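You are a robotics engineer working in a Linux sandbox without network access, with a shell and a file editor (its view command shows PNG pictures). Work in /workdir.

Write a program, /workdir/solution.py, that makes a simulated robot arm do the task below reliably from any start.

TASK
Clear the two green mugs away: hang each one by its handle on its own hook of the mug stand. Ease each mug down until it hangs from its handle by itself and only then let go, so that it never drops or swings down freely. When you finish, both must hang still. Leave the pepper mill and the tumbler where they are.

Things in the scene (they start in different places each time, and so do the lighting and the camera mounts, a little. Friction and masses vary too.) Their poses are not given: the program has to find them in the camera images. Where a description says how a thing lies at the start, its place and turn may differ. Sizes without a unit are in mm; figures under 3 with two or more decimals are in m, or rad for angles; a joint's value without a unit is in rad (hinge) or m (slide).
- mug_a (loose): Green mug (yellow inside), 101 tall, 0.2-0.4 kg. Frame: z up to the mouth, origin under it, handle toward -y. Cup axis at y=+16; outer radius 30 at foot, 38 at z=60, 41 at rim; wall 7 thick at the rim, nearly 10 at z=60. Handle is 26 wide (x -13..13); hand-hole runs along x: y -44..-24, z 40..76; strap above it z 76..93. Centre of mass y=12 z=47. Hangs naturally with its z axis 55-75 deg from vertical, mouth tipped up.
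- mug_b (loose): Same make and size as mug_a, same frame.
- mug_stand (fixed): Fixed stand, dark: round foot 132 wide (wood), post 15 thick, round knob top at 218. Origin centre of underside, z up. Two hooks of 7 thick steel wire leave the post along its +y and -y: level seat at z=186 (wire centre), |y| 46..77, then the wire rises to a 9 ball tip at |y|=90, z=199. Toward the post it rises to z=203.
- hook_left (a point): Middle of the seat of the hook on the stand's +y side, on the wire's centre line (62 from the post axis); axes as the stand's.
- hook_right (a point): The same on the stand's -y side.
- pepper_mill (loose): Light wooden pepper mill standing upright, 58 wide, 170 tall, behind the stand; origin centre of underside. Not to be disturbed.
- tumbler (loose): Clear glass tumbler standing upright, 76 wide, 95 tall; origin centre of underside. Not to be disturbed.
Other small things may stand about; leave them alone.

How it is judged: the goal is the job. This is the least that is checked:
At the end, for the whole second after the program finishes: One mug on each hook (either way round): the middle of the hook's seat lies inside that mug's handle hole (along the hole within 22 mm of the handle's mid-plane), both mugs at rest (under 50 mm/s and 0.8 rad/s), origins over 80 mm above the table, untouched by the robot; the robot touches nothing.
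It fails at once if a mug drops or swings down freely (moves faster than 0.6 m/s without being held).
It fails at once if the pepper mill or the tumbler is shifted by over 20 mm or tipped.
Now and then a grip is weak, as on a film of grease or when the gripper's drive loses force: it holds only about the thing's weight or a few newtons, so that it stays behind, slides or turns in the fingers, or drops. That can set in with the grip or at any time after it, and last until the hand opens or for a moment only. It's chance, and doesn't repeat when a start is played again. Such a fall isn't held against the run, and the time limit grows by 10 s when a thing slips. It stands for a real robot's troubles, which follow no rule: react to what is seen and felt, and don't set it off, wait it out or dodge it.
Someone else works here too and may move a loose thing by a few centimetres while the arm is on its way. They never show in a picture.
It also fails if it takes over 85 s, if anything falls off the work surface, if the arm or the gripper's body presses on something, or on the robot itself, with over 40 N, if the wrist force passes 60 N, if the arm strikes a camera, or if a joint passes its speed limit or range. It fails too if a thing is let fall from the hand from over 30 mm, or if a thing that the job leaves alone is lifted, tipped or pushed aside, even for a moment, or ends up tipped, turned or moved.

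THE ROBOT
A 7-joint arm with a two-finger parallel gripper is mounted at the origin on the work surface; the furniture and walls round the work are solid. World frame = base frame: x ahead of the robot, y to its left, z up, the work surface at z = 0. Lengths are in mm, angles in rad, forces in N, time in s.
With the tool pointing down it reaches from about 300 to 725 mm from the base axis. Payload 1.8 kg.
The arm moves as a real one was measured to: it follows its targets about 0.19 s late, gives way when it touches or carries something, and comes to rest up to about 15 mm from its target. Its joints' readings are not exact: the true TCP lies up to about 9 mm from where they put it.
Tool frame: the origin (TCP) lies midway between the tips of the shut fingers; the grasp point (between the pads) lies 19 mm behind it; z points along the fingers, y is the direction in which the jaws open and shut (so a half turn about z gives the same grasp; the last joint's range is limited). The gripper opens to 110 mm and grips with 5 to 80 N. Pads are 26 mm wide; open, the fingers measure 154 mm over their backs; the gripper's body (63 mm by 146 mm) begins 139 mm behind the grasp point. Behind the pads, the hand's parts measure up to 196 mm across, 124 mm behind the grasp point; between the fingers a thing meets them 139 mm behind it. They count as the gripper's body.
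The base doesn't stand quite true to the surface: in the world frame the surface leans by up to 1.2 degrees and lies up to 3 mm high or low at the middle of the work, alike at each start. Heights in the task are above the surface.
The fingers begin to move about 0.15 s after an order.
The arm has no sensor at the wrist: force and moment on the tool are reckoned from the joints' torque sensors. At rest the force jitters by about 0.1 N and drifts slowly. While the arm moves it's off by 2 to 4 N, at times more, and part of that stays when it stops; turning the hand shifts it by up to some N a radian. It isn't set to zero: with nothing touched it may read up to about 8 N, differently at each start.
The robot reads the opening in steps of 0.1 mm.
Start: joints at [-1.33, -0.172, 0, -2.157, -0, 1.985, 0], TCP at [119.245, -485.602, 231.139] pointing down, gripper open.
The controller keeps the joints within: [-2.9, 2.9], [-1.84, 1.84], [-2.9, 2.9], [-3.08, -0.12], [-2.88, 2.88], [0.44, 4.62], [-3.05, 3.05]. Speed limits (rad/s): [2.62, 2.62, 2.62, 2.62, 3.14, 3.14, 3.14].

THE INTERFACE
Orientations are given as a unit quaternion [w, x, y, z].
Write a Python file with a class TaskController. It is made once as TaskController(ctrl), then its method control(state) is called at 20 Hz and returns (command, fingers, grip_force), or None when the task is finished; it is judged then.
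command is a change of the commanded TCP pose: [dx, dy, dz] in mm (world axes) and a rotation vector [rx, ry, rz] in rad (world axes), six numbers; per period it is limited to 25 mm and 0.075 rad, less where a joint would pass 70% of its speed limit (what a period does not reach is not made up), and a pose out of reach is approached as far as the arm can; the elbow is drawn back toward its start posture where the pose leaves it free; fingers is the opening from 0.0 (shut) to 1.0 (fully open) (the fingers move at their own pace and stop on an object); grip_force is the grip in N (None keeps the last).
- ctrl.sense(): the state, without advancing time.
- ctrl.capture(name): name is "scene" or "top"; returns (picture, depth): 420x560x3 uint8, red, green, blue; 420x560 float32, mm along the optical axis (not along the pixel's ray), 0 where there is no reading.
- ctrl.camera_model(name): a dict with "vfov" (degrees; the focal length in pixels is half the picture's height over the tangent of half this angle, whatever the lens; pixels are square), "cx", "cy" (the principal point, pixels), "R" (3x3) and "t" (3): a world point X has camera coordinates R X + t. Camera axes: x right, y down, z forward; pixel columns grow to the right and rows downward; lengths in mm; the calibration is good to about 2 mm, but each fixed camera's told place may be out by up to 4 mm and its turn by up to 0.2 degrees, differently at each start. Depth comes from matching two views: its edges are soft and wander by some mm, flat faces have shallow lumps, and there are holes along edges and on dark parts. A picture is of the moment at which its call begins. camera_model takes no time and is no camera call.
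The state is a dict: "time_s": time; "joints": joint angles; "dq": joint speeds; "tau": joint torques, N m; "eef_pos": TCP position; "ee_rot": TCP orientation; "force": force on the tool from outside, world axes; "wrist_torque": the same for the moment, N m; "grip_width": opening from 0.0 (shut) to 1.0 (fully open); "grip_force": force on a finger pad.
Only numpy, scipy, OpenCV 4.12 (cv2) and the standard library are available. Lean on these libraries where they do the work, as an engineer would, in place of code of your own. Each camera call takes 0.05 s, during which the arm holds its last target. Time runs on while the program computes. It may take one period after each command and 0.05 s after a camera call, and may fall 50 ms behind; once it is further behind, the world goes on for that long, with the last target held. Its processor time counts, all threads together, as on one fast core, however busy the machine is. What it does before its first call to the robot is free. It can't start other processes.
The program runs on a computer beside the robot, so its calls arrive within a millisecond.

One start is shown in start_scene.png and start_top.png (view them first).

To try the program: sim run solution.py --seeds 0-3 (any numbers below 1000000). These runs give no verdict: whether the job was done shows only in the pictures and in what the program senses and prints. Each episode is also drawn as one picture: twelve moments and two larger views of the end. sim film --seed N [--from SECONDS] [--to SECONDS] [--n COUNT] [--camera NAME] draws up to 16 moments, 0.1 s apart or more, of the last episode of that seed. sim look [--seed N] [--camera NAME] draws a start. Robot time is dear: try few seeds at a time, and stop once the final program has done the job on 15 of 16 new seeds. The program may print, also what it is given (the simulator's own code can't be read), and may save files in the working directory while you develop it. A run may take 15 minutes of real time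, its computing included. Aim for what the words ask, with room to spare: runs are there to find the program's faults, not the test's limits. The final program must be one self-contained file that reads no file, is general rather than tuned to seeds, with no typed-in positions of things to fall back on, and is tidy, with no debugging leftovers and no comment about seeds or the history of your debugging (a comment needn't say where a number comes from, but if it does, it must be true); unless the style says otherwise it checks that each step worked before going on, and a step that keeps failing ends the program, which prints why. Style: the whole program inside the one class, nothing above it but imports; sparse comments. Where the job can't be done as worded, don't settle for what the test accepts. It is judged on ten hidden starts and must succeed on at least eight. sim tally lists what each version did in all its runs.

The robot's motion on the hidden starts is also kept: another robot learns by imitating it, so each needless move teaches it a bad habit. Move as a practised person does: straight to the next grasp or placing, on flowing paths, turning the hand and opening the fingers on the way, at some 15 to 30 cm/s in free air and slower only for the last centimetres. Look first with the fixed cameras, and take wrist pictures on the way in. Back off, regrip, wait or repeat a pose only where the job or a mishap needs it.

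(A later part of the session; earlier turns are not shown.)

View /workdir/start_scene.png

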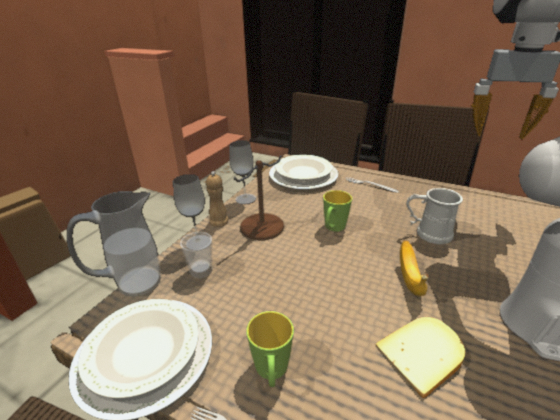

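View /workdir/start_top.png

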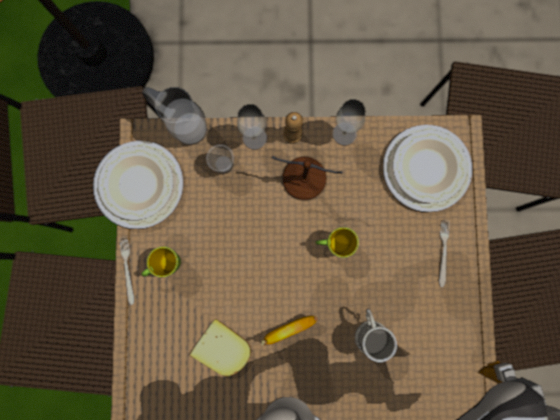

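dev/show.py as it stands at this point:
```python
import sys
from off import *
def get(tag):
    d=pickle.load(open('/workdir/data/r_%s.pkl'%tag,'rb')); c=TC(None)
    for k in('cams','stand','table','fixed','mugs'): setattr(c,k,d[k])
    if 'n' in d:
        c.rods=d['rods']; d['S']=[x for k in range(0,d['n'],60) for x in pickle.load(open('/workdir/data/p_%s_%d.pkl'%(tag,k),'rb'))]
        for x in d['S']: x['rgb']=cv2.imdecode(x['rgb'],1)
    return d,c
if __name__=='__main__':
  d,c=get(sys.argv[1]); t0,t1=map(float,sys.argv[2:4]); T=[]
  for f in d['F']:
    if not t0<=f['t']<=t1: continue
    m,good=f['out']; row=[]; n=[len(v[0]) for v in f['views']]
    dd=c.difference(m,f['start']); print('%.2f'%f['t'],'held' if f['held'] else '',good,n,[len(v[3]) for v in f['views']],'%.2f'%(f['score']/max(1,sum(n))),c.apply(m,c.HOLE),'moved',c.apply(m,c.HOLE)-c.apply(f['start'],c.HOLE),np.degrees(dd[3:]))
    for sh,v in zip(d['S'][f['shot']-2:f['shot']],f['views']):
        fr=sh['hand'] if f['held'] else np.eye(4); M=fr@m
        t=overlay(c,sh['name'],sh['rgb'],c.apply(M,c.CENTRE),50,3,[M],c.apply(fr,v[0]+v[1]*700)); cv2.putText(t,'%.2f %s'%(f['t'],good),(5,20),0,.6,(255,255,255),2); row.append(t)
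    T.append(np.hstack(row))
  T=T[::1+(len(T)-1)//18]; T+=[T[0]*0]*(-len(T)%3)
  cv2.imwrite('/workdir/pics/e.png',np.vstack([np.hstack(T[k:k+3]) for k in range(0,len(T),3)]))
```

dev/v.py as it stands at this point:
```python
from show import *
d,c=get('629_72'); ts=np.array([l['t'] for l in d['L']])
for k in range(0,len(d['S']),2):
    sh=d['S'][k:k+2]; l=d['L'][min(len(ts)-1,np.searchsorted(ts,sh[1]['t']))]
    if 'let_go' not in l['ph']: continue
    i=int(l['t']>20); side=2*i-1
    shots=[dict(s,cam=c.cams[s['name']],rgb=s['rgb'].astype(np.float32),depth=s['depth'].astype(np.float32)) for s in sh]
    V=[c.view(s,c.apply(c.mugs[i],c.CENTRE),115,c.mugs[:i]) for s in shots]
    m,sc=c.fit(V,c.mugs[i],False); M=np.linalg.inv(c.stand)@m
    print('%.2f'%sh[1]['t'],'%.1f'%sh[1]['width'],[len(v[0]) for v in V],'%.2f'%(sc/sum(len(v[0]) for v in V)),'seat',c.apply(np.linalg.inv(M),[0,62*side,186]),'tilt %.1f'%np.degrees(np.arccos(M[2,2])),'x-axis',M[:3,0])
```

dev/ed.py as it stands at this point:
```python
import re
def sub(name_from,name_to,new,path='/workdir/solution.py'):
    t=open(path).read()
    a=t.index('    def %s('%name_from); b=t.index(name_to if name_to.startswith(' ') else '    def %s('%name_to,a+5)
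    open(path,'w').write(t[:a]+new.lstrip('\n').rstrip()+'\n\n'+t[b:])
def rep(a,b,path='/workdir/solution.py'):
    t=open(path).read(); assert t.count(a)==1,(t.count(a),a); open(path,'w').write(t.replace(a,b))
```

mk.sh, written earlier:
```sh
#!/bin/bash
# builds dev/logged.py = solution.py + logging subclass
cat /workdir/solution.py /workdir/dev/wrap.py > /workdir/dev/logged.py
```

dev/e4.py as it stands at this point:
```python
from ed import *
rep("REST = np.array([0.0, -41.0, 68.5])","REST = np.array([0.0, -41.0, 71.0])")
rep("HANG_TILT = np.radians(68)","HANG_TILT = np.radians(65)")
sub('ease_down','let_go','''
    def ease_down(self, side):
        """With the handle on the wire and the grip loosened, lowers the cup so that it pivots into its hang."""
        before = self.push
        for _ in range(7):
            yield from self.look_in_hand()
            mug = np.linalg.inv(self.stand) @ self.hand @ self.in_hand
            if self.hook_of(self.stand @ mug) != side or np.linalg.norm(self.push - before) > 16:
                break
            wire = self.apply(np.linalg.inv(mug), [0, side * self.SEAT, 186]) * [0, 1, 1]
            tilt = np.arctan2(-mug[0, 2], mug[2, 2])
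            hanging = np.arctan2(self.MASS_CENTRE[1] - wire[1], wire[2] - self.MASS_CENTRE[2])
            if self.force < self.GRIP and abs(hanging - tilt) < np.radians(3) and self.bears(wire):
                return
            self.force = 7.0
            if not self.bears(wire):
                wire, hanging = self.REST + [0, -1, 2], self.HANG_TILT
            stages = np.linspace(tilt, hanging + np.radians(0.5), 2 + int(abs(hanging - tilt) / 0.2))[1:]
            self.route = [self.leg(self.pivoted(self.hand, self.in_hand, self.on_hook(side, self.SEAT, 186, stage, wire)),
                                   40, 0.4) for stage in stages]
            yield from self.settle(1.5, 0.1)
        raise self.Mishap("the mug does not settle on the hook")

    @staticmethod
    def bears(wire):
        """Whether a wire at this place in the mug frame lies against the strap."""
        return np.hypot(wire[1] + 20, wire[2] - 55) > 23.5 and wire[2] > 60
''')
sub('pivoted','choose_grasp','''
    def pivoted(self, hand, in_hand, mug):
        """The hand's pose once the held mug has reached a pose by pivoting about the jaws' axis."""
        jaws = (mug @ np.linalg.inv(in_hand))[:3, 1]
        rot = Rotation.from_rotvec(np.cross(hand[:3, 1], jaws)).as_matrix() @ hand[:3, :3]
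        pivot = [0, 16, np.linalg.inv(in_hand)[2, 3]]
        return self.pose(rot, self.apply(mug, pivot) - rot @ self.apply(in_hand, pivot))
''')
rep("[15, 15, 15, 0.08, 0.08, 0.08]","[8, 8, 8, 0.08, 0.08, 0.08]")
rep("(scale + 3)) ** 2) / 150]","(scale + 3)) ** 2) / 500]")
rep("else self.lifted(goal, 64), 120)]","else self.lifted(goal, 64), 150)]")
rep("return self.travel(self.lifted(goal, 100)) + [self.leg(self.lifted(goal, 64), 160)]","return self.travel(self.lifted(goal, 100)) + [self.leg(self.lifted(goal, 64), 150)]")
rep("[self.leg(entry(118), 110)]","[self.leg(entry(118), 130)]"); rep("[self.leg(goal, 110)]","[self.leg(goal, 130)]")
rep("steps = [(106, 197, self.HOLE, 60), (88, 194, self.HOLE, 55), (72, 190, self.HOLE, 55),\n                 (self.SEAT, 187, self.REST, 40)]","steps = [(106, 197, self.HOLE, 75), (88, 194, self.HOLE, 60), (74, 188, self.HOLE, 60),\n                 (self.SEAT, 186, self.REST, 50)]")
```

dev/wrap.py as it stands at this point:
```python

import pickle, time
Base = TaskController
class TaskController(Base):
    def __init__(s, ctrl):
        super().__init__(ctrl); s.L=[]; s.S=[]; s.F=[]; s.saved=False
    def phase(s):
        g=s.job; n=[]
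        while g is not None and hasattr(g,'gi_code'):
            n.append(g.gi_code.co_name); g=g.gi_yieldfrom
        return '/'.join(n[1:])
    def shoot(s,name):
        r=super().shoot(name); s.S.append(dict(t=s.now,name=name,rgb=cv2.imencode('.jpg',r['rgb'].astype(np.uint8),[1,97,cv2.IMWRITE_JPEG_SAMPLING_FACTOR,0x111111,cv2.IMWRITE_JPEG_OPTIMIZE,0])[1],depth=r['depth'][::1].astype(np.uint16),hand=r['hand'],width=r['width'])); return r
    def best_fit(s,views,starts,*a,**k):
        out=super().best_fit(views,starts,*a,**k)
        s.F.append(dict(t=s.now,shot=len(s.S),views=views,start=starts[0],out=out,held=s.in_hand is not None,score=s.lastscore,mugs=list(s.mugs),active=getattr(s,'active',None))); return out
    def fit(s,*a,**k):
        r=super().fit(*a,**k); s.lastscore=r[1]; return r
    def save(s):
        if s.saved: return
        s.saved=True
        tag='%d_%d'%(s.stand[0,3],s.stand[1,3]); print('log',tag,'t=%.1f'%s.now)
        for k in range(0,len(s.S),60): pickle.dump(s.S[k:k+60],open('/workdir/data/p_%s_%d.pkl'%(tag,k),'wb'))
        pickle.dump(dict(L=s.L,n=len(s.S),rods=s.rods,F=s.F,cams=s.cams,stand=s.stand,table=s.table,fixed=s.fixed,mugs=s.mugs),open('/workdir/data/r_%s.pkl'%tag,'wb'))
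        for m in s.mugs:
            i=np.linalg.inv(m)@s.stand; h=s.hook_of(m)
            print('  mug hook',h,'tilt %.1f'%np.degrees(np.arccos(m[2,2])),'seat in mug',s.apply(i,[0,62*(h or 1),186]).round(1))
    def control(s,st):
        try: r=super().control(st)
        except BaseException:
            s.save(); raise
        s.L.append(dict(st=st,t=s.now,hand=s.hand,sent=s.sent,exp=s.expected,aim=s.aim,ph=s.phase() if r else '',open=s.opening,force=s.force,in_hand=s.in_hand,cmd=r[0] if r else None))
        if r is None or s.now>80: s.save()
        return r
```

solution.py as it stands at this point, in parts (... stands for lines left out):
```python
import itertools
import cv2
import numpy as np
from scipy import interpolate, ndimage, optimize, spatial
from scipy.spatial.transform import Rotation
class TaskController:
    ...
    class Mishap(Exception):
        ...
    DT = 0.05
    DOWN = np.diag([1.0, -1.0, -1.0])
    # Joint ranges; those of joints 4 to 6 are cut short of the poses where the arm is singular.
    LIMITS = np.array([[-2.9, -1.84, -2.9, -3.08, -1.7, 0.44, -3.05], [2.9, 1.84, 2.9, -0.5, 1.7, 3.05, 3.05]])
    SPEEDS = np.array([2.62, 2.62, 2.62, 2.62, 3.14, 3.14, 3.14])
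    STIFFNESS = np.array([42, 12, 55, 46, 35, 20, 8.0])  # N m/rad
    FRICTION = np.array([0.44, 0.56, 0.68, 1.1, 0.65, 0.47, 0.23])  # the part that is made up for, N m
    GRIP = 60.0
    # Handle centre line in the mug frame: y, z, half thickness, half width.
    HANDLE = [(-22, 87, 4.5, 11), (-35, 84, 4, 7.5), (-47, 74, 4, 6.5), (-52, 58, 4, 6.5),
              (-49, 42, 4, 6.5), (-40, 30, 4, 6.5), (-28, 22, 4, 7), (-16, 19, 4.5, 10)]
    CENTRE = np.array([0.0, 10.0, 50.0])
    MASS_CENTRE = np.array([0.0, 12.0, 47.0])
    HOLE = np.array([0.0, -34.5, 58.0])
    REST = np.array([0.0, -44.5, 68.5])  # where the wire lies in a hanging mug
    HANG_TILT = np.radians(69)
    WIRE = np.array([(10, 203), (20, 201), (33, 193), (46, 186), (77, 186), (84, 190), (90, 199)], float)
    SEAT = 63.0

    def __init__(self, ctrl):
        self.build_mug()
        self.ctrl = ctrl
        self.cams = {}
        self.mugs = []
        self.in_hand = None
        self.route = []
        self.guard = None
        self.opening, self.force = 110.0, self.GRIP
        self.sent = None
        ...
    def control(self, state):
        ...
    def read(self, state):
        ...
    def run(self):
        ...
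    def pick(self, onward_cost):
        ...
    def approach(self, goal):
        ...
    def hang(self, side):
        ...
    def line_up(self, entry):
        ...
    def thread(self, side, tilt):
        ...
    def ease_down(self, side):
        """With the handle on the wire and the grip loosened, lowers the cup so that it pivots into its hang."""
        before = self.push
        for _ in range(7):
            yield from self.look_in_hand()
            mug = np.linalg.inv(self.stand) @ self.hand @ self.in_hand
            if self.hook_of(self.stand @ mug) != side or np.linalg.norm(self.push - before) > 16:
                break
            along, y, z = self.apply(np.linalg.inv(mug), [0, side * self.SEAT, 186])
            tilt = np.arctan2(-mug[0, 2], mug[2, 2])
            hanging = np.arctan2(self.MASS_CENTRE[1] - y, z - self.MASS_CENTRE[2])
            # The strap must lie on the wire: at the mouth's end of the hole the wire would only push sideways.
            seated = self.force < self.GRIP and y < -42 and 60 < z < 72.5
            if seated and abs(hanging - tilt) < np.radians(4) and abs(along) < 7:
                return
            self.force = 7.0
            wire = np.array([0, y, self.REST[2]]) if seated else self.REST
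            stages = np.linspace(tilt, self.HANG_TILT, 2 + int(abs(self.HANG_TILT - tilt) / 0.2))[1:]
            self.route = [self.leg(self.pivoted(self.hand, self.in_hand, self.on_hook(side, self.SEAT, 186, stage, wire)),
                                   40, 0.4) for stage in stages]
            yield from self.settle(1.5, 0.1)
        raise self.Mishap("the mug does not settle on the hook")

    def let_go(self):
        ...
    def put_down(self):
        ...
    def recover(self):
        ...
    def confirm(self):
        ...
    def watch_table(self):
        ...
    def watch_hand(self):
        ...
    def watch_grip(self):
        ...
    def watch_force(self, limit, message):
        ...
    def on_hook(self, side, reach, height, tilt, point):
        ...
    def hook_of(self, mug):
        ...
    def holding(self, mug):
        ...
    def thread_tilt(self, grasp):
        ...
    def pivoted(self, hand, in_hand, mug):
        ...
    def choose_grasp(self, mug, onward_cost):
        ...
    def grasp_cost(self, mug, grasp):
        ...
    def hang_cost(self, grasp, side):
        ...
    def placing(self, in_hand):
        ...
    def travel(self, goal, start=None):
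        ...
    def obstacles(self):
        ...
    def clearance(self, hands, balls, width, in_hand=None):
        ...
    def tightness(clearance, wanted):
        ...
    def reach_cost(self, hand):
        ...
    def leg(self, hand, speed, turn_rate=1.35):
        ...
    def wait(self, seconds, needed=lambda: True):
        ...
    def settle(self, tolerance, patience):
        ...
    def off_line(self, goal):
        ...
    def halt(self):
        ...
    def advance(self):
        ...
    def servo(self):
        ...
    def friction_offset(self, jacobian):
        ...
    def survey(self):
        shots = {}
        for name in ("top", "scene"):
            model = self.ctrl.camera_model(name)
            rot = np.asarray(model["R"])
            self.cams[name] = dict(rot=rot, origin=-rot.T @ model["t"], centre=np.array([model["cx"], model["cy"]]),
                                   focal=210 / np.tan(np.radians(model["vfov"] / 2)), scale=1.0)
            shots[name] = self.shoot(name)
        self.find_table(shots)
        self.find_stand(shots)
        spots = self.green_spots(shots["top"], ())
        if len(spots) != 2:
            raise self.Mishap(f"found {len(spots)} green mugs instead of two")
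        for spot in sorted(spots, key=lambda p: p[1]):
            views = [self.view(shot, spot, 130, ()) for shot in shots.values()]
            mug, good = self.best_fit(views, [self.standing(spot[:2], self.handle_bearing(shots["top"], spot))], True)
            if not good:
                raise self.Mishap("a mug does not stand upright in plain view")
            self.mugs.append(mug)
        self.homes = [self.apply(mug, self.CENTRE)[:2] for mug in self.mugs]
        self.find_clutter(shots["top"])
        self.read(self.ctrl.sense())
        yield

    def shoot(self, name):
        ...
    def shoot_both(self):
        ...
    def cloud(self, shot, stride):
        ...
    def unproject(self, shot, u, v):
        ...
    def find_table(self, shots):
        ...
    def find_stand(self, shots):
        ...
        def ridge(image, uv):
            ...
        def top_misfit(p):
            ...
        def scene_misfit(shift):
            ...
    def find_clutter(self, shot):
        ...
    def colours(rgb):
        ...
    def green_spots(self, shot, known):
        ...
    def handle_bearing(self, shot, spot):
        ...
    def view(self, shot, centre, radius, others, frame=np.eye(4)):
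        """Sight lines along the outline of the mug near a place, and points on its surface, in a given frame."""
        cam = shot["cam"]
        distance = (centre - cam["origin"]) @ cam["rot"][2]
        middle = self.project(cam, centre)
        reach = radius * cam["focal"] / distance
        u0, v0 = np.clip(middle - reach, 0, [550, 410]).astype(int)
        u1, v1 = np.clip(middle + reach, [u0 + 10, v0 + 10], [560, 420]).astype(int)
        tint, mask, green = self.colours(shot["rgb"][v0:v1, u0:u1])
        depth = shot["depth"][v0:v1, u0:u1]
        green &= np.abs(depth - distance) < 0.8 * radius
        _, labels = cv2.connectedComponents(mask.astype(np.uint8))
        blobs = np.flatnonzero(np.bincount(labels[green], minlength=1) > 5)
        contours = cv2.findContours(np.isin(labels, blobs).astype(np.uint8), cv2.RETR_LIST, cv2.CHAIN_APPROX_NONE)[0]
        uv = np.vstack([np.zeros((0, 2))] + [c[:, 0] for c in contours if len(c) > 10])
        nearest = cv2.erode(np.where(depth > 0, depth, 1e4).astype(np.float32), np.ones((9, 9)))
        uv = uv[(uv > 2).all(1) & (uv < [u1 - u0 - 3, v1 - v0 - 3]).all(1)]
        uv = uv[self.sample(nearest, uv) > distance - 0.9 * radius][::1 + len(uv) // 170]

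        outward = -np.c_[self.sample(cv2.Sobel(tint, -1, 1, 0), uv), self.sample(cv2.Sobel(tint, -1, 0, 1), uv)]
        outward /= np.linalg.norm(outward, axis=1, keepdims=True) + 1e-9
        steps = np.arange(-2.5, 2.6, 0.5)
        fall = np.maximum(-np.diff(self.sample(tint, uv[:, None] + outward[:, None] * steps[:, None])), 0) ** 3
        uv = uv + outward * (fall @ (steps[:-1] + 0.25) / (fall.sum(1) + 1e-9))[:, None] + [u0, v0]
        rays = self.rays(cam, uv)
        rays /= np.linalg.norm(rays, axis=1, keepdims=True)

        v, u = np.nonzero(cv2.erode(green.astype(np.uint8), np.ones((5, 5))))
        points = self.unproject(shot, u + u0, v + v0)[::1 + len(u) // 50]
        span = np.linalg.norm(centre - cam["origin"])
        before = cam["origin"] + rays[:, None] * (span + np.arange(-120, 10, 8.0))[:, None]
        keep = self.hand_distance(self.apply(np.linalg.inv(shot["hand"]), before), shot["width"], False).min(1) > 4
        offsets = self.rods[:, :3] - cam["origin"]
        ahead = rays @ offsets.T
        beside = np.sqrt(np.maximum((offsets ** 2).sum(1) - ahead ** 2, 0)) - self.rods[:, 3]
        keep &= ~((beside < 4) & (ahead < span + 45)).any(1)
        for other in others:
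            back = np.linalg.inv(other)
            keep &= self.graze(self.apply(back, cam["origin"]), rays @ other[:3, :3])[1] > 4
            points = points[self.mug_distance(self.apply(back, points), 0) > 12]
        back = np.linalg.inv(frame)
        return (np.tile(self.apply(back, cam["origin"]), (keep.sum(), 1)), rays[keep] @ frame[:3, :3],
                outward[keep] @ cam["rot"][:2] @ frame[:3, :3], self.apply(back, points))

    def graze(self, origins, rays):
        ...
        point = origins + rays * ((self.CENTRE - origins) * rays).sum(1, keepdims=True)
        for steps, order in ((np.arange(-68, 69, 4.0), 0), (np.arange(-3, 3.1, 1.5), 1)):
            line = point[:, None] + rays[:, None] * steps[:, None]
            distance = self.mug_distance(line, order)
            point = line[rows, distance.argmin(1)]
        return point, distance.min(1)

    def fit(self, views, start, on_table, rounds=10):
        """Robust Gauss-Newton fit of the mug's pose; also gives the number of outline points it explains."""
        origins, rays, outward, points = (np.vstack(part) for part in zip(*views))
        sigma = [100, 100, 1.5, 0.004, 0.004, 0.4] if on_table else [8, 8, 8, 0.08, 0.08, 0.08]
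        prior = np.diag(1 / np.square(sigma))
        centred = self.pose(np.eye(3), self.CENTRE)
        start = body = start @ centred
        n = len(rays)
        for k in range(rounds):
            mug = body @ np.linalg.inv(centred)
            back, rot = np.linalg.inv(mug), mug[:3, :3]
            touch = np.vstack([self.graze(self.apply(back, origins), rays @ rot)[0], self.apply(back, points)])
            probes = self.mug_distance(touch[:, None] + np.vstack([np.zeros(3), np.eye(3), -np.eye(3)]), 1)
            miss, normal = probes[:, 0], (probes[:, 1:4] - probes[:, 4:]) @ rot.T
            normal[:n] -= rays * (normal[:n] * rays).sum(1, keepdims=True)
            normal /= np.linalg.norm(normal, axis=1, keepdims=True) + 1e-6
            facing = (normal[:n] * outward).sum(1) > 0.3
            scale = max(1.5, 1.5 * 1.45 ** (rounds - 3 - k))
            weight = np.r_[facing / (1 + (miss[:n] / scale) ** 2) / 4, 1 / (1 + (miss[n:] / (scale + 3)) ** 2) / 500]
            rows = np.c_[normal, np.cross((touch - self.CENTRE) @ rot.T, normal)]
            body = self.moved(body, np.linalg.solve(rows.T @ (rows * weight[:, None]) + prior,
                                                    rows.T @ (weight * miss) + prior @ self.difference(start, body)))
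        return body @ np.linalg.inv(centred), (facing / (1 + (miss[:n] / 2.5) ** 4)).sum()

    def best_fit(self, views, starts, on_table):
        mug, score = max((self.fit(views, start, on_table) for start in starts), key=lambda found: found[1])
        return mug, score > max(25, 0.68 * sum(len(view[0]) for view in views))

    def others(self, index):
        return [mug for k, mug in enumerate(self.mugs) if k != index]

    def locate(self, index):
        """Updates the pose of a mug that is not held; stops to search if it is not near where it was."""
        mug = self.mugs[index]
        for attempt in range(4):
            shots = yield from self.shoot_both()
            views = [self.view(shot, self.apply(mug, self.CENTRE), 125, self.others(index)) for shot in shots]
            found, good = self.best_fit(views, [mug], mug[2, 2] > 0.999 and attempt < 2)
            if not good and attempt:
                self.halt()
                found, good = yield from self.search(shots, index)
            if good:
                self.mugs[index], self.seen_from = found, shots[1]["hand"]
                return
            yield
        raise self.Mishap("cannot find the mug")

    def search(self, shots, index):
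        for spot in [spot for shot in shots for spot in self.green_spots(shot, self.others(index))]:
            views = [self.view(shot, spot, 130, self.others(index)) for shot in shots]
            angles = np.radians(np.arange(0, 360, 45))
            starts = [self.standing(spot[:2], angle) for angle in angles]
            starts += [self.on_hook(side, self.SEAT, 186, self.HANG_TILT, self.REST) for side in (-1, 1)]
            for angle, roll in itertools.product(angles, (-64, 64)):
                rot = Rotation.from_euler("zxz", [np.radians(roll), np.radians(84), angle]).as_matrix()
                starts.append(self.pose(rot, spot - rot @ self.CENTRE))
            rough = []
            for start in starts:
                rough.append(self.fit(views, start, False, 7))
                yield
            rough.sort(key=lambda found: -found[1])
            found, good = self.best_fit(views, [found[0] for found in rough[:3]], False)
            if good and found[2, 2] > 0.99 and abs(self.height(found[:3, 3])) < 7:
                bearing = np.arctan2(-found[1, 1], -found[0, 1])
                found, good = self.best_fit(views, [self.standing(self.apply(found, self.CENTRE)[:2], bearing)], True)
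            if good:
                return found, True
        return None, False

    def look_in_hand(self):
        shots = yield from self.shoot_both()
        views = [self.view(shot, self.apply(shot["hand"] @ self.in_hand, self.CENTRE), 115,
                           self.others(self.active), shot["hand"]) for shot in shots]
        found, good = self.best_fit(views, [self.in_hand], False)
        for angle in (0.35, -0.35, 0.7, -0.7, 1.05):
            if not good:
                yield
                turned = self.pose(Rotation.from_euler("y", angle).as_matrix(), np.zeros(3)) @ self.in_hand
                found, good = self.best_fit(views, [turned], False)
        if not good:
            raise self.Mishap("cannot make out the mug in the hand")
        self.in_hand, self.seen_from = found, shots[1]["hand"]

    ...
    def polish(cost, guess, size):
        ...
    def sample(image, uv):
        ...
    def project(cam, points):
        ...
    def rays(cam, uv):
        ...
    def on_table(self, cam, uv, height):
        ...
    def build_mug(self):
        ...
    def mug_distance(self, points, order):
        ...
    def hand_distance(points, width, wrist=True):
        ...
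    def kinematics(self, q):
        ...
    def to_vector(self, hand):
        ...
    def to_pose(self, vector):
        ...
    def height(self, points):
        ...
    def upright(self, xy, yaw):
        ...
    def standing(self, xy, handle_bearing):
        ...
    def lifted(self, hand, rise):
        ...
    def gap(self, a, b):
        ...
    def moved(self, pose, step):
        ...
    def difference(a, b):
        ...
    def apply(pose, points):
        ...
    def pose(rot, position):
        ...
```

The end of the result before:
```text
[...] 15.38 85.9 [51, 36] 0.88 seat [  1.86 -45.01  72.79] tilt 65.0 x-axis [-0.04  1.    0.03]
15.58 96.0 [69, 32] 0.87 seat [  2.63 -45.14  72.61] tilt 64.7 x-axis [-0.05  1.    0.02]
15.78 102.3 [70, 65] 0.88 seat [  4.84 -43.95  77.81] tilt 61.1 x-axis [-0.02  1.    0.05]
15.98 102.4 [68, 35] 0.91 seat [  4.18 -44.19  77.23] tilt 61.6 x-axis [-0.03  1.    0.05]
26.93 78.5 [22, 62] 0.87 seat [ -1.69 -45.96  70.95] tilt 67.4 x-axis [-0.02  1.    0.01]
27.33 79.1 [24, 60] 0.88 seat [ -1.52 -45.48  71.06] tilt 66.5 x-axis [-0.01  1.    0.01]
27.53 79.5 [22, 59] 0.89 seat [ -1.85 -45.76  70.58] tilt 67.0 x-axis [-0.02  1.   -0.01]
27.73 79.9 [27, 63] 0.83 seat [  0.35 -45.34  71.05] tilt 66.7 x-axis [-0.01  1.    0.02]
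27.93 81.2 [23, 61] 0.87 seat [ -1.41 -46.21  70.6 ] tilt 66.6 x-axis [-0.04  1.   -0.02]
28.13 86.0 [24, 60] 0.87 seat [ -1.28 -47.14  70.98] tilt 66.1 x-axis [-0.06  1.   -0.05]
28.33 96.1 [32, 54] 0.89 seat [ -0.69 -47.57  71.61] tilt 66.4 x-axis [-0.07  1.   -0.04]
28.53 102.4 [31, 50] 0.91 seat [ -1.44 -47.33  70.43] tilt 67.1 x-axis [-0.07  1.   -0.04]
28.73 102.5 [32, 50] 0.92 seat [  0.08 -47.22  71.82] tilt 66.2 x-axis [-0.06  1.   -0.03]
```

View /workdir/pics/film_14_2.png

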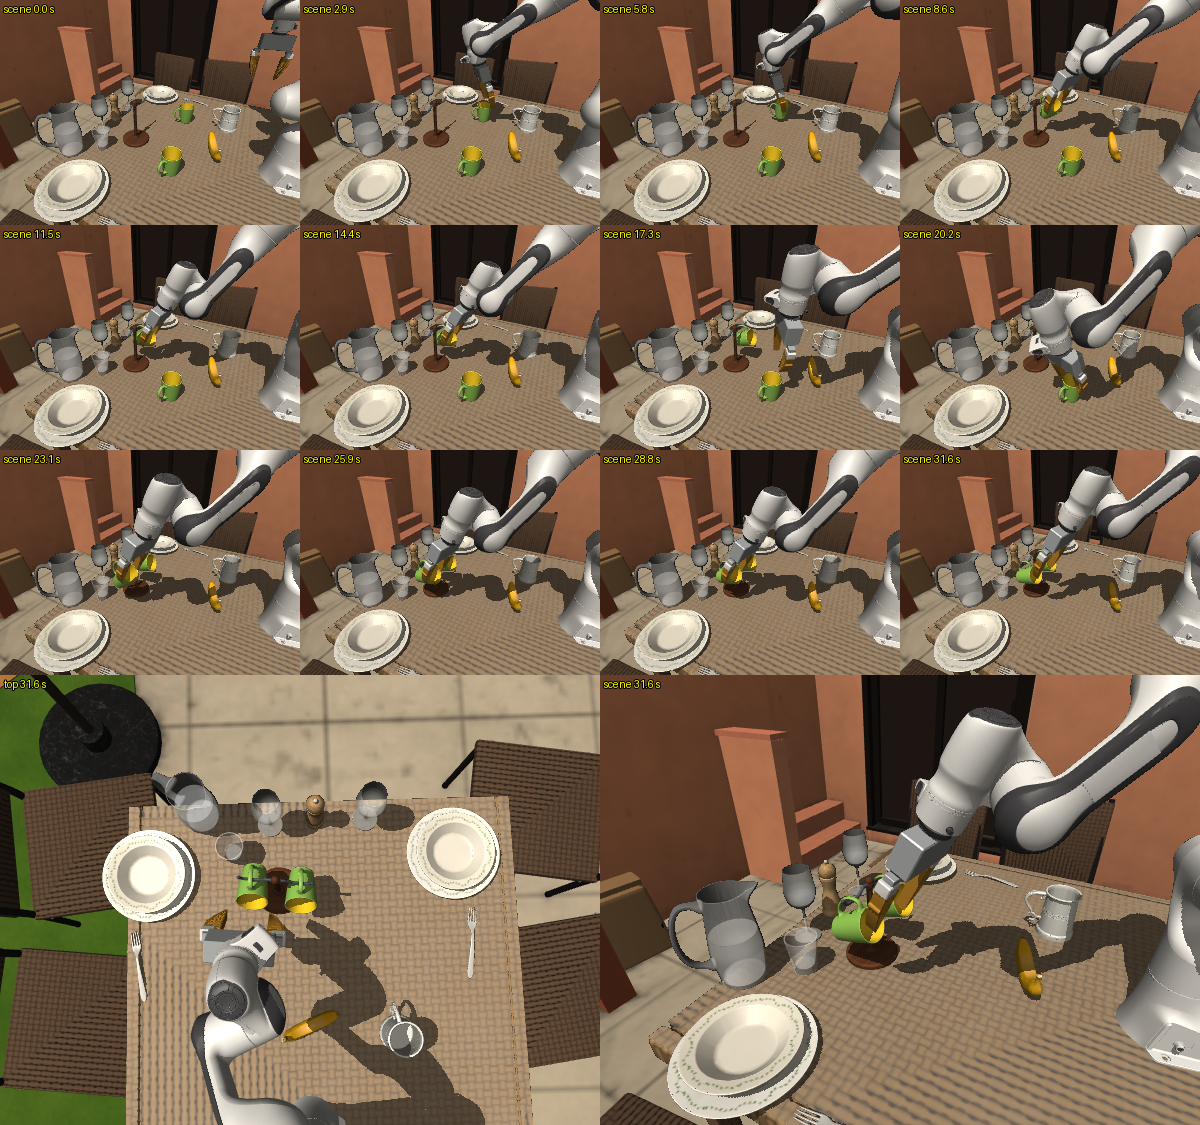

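```bash
cd /workdir; cat > dev/v.py <<'E'
from show import *
d,c=get('629_72'); T=[]
S=[s for s in d['S'] if s['t']>29.6 and s['name']=='scene']; im=np.mean([s['rgb'] for s in S],0)
for i,side,rgb in((1,1,im),(0,-1,[s for s in d['S'] if 18<s['t']<18.6 and s['name']=='scene'][0]['rgb']),(1,1,d['S'][1]['rgb'])):
    m=c.mugs[i]; y,z=np.meshgrid(np.arange(-70,10,.15),np.arange(110,10,-.15)); X=np.stack([y*0,y,z],-1)
    uv=c.project(c.cams['scene'],c.apply(m,X)).astype(np.float32)
    t=cv2.remap(rgb.astype(np.float32)[...,::-1],uv[...,0],uv[...,1],cv2.INTER_LANCZOS4).clip(0,255).astype(np.uint8)
    t[abs(c.mug_distance(X,1))<.1]=(0,0,255)
    al=np.linspace(10,90,41); W=c.apply(c.stand,np.c_[0*al,side*al,np.interp(al,*c.WIRE.T)]); o=c.apply(np.linalg.inv(m),c.cams['scene']['origin']); W=c.apply(np.linalg.inv(m),W); W=o+(W-o)*(o[0]/(o[0]-W[:,0]))[:,None]
    for k,w in enumerate(W): cv2.circle(t,(int((w[1]+70)/.15),int((110-w[2])/.15)),5 if k==26 else 1,(0,255,255),-1)
    T.append(t)
cv2.imwrite('/workdir/pics/e.png',np.hstack(T))
E
python3 dev/v.py
```

View /workdir/pics/e.png

View /workdir/pics/z1.png

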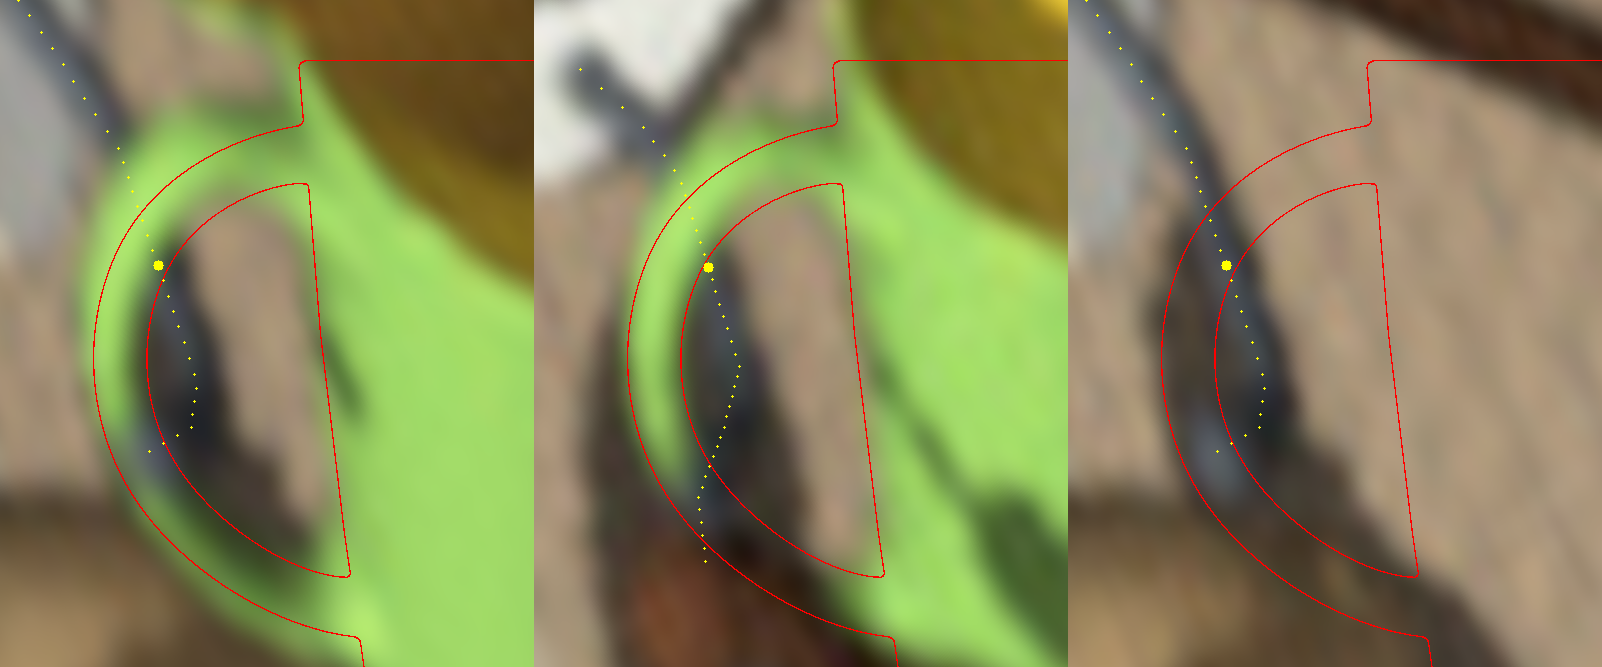

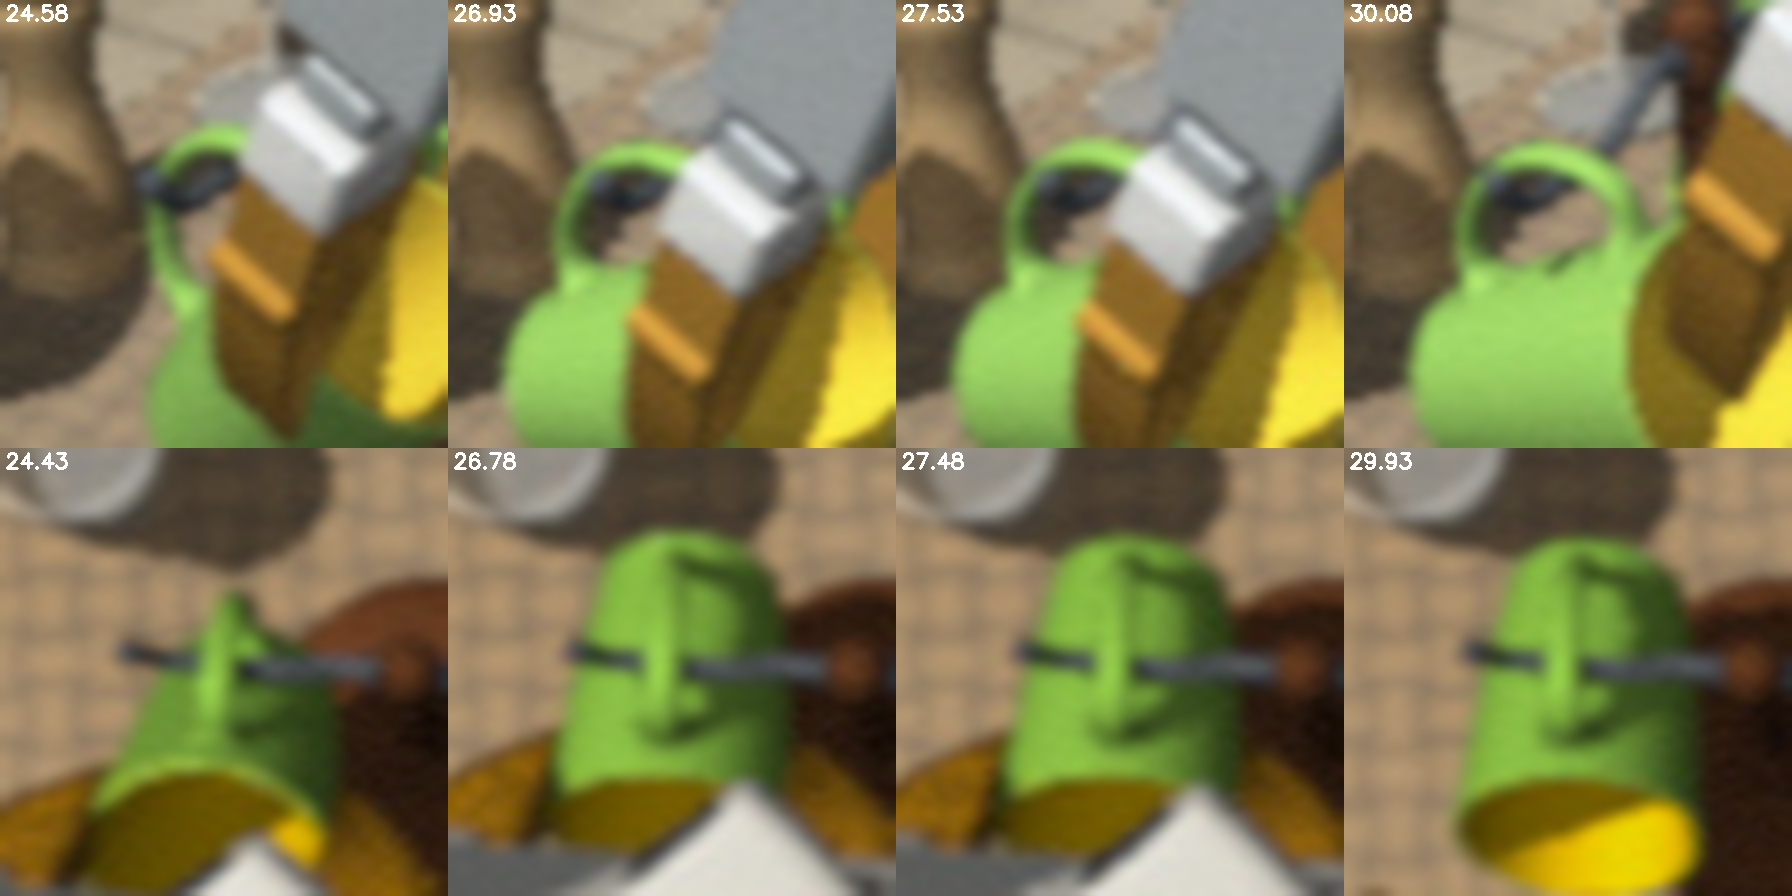

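```bash
cd /workdir; cat > dev/refit.py <<'E'
from show import *
def shots_of(d,c,k): return [dict(s,cam=c.cams[s['name']],rgb=s['rgb'].astype(np.float32),depth=s['depth'].astype(np.float32)) for s in d['S'][k-2:k]]
if __name__=='__main__':
  d,c=get(sys.argv[1]); T=[]
  for t in map(float,sys.argv[2:]):
    f=min(d['F'],key=lambda f:abs(f['t']-t)); sh=shots_of(d,c,f['shot']); m=f['out'][0]; col=[]
    for s,v in zip(sh,f['views']):
        fr=s['hand'] if f['held'] else np.eye(4); col.append(overlay(c,s['name'],s['rgb'],c.apply(fr@m,c.CENTRE),37,6,[fr@m],c.apply(fr,v[0]+700*v[1])))
    T.append(np.vstack(col))
  cv2.imwrite('/workdir/pics/e.png',np.hstack(T))
E
python3 dev/refit.py 629_72 10.63 11.73 13.13 25.98
```

View /workdir/pics/e.png

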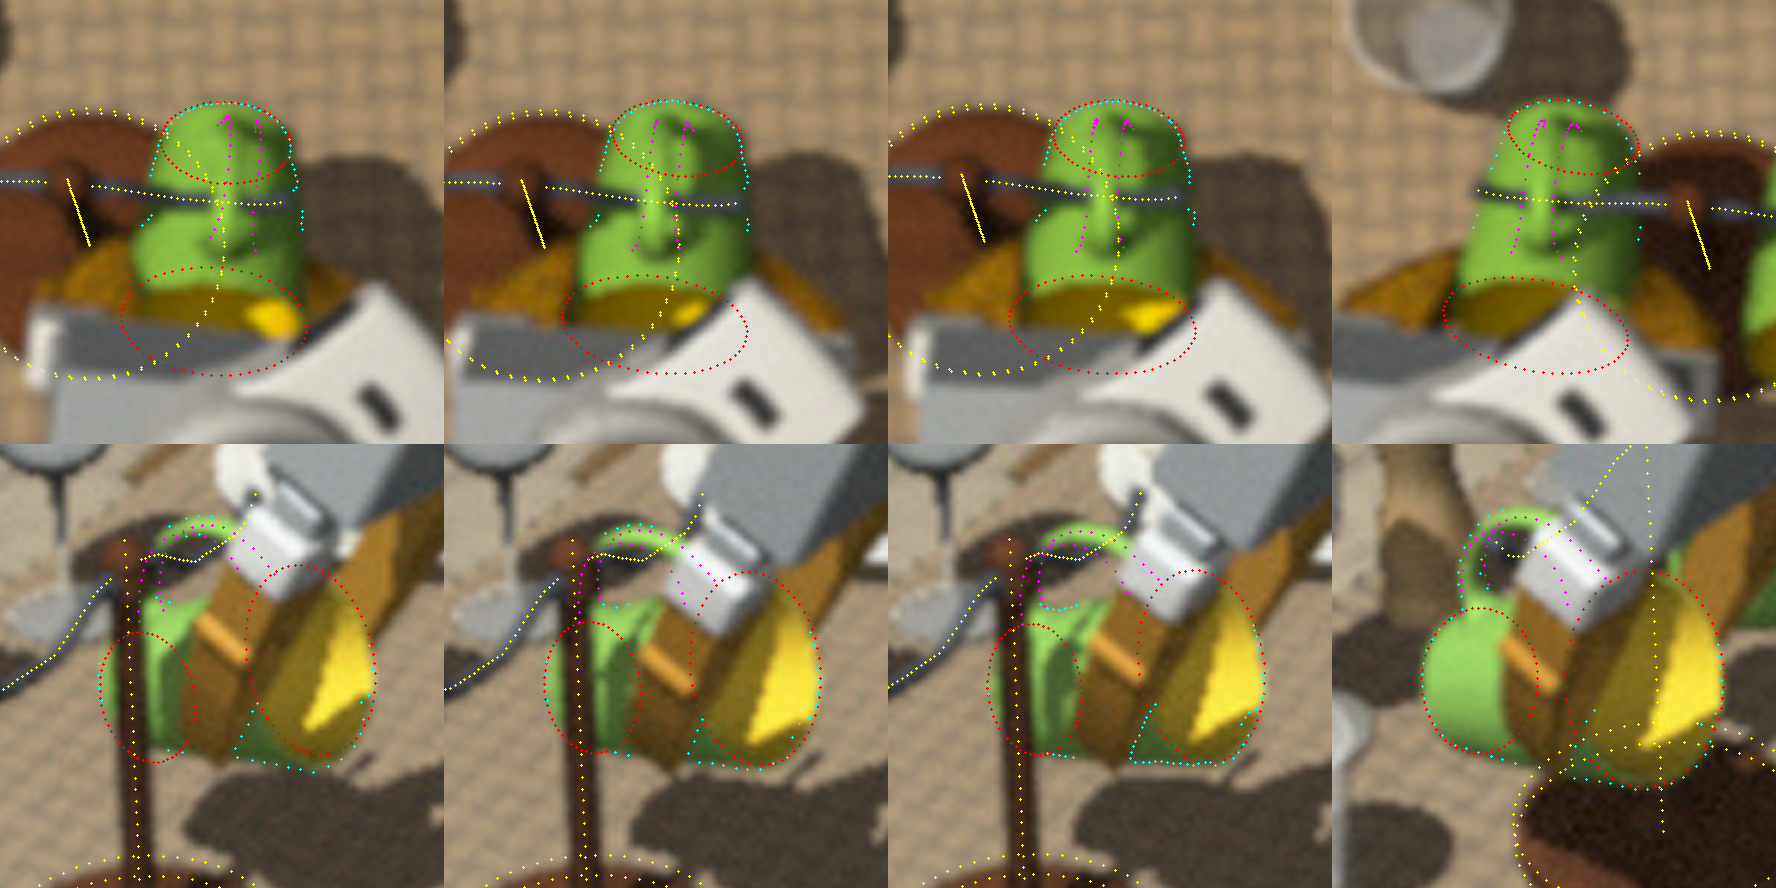

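```bash
cd /workdir; cat > dev/e6.py <<'E'
from ed import *
t=open('/workdir/solution.py').read(); a=t.index("    HANDLE = ["); b=t.index("    CENTRE =")
rep(t[a:b],'''    HANDLE = [(-22, 87.5, 4.2, 11), (-36, 85, 3.5, 7.5), (-48.5, 74.5, 3.3, 6.5), (-53.5, 58, 3.3, 6.5),
              (-50, 42, 3.3, 6.5), (-40.5, 29.5, 3.3, 6.5), (-28, 22, 3.5, 7), (-16, 19, 4.2, 10)]
''')
rep("HOLE = np.array([0.0, -34.5, 58.0])","HOLE = np.array([0.0, -35.0, 58.0])")
rep("REST = np.array([0.0, -44.5, 68.5])","REST = np.array([0.0, -45.0, 69.5])")
rep("HANG_TILT = np.radians(69)","HANG_TILT = np.radians(68)")
rep("y < -42 and 60 < z < 72.5","y < -42.5 and 60 < z < 75")
rep('''            self.route = [self.leg(self.pivoted(self.hand, self.in_hand, self.on_hook(side, self.SEAT, 186, stage, wire)),
                                   40, 0.4) for stage in stages]
            yield from self.settle(1.5, 0.1)
''','''            mugs = [self.on_hook(side, self.SEAT, 186, stage, wire) for stage in stages]
            hands = [self.pivoted(self.hand, self.in_hand, mug) for mug in mugs]
            self.route = [self.leg(hand, 45, 0.4) for hand in hands]
            yield from self.settle(1.5, 0.1)
            self.in_hand = np.linalg.inv(hands[-1]) @ mugs[-1]
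''')
rep("[::1 + len(uv) // 170]","[::1 + len(uv) // 260]")
rep('''        sigma = [100, 100, 1.5, 0.004, 0.004, 0.4] if on_table else [8, 8, 8, 0.08, 0.08, 0.08]
        prior = np.diag(1 / np.square(sigma))
''','''        prior = np.diag(1 / np.square(leeway))
''')
rep("def fit(self, views, start, on_table, rounds=10)","def fit(self, views, start, leeway, rounds=10)")
rep("def best_fit(self, views, starts, on_table):\n        mug, score = max((self.fit(views, start, on_table)","def best_fit(self, views, starts, leeway):\n        mug, score = max((self.fit(views, start, leeway)")
rep("spot))], True)","spot))],\n                                      self.STANDING)")
rep("[mug], mug[2, 2] > 0.999 and attempt < 2)","[mug], self.STANDING if mug[2, 2] > 0.999 and attempt < 2 else self.FREE)")
rep("self.fit(views, start, False, 7)","self.fit(views, start, self.FREE, 7)")
rep("rough[:3]], False)","rough[:3]], self.FREE)")
rep("found, good = self.best_fit(views, [self.standing(self.apply(found, self.CENTRE)[:2], bearing)], True)","start = self.standing(self.apply(found, self.CENTRE)[:2], bearing)\n                found, good = self.best_fit(views, [start], self.STANDING)")
rep("[self.in_hand], False)","[self.in_hand], self.HELD)")
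rep("[turned], False)","[turned], self.FREE)")
rep("    SEAT = 63.0\n","""    SEAT = 63.0
    # How far a fitted pose is expected to stray from its start: three shifts, three turns.
    STANDING = (100, 100, 1.5, 0.004, 0.004, 0.4)
    HELD = (6, 4, 6, 0.02, 0.1, 0.02)
    FREE = (20, 20, 20, 0.15, 0.15, 0.15)
""")
rep("        s.L.append(","        ph=s.phase() if r else ''\n        if ph.endswith('thread') and not (s.L and s.L[-1]['ph'].endswith('thread')): print('  %.1f thread: pinch'%s.now,np.linalg.inv(s.in_hand)[:3,3].round(1),'w %.1f'%s.width)\n        if 'let_go' in ph and 'let_go' not in s.L[-1]['ph']: m=s.mugs[s.active]; print('  %.1f release'%s.now,s.apply(np.linalg.inv(m)@s.stand,[0,62*(s.hook_of(m) or 1),186]).round(1),'tilt %.1f'%np.degrees(np.arccos(m[2,2])))\n        s.L.append(",'/workdir/dev/wrap.py')
E
cd dev; python3 e6.py; cd ..; dev/mk.sh; sim run dev/logged.py --seeds 0,1,3,4
```

```text
seed 0: ran (33.96 s, 0.21 s of it while the program computed)
  peaks (forces smoothed over 0.04 s; joint_speed as a share of its limit): {'wrist_N': 9.97, 'joint_speed': 0.38}
  printed:
      8.5 thread: pinch [ 2.5  7.  71.8] w 76.8
    16.6 s: the mug does not settle on the hook
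      19.6 release [  0.2 -44.5  74.8] tilt 61.3
      26.9 thread: pinch [ 4.6 14.5 73.8] w 76.9
      30.1 release [ -2.2 -42.9  73.2] tilt 63.1
    Both mugs hang.
    log 580_78 t=32.6
      mug hook -1 tilt 63.8 seat in mug [  5.4 -44.5  74.2]
      mug hook 1 tilt 64.4 seat in mug [ -1.7 -45.7  73. ]
seed 1: ran (24.33 s, 0.23 s of it while the program computed)
  peaks (forces smoothed over 0.04 s; joint_speed as a share of its limit): {'wrist_N': 4.23, 'joint_speed': 0.25}
  printed:
      6.9 thread: pinch [-6.9  4.3 69. ] w 72.8
      10.2 release [  2.7 -46.5  70.4] tilt 66.5
      17.3 thread: pinch [-5.1  9.  74.9] w 74.7
      20.4 release [ -1.4 -44.9  72. ] tilt 64.8
    Both mugs hang.
    log 628_103 t=22.9
      mug hook -1 tilt 65.6 seat in mug [  3.1 -47.4  72.7]
      mug hook 1 tilt 64.6 seat in mug [ -5.7 -45.5  72.2]
seed 3: ran (24.23 s, 0.23 s of it while the program computed)
  peaks (forces smoothed over 0.04 s; joint_speed as a share of its limit): {'wrist_N': 5.28, 'joint_speed': 0.45}; upsets: ['mug_a was moved 25 mm at 1.5 s']
  printed:
      6.3 thread: pinch [-1.  15.  70.2] w 74.4
      9.5 release [  3.6 -44.2  71.8] tilt 65.5
      17.2 thread: pinch [ 2.5 15.1 76.1] w 74.7
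      20.3 release [ -0.2 -44.7  74.3] tilt 62.6
    Both mugs hang.
    log 614_83 t=22.9
      mug hook -1 tilt 60.7 seat in mug [ 14.5 -44.9  78.6]
      mug hook 1 tilt 63.2 seat in mug [  1.3 -46.6  75.5]
seed 4: ran (25.55 s, 0.25 s of it while the program computed)
  peaks (forces smoothed over 0.04 s; joint_speed as a share of its limit): {'wrist_N': 5.1, 'joint_speed': 0.45}
  printed:
      7.5 thread: pinch [ 2.   3.6 68.2] w 76.2
      10.7 release [  5.5 -45.6  69.8] tilt 66.1
      18.5 thread: pinch [ 1.2  9.2 91.7] w 74.0
      21.6 release [ -1.5 -43.4  69.1] tilt 69.1
    Both mugs hang.
    log 618_-66 t=24.2
      mug hook -1 tilt 63.3 seat in mug [ 10.6 -43.   71.8]
      mug hook 1 tilt 64.2 seat in mug [  0.6 -44.8  71.3]
seed 0 drawn, picture: /workdir/pics/film_18_0.png
seed 1 drawn, picture: /workdir/pics/film_18_1.png
seed 3 drawn, picture: /workdir/pics/film_18_3.png
seed 4 drawn, picture: /workdir/pics/film_18_4.png
4 run
```

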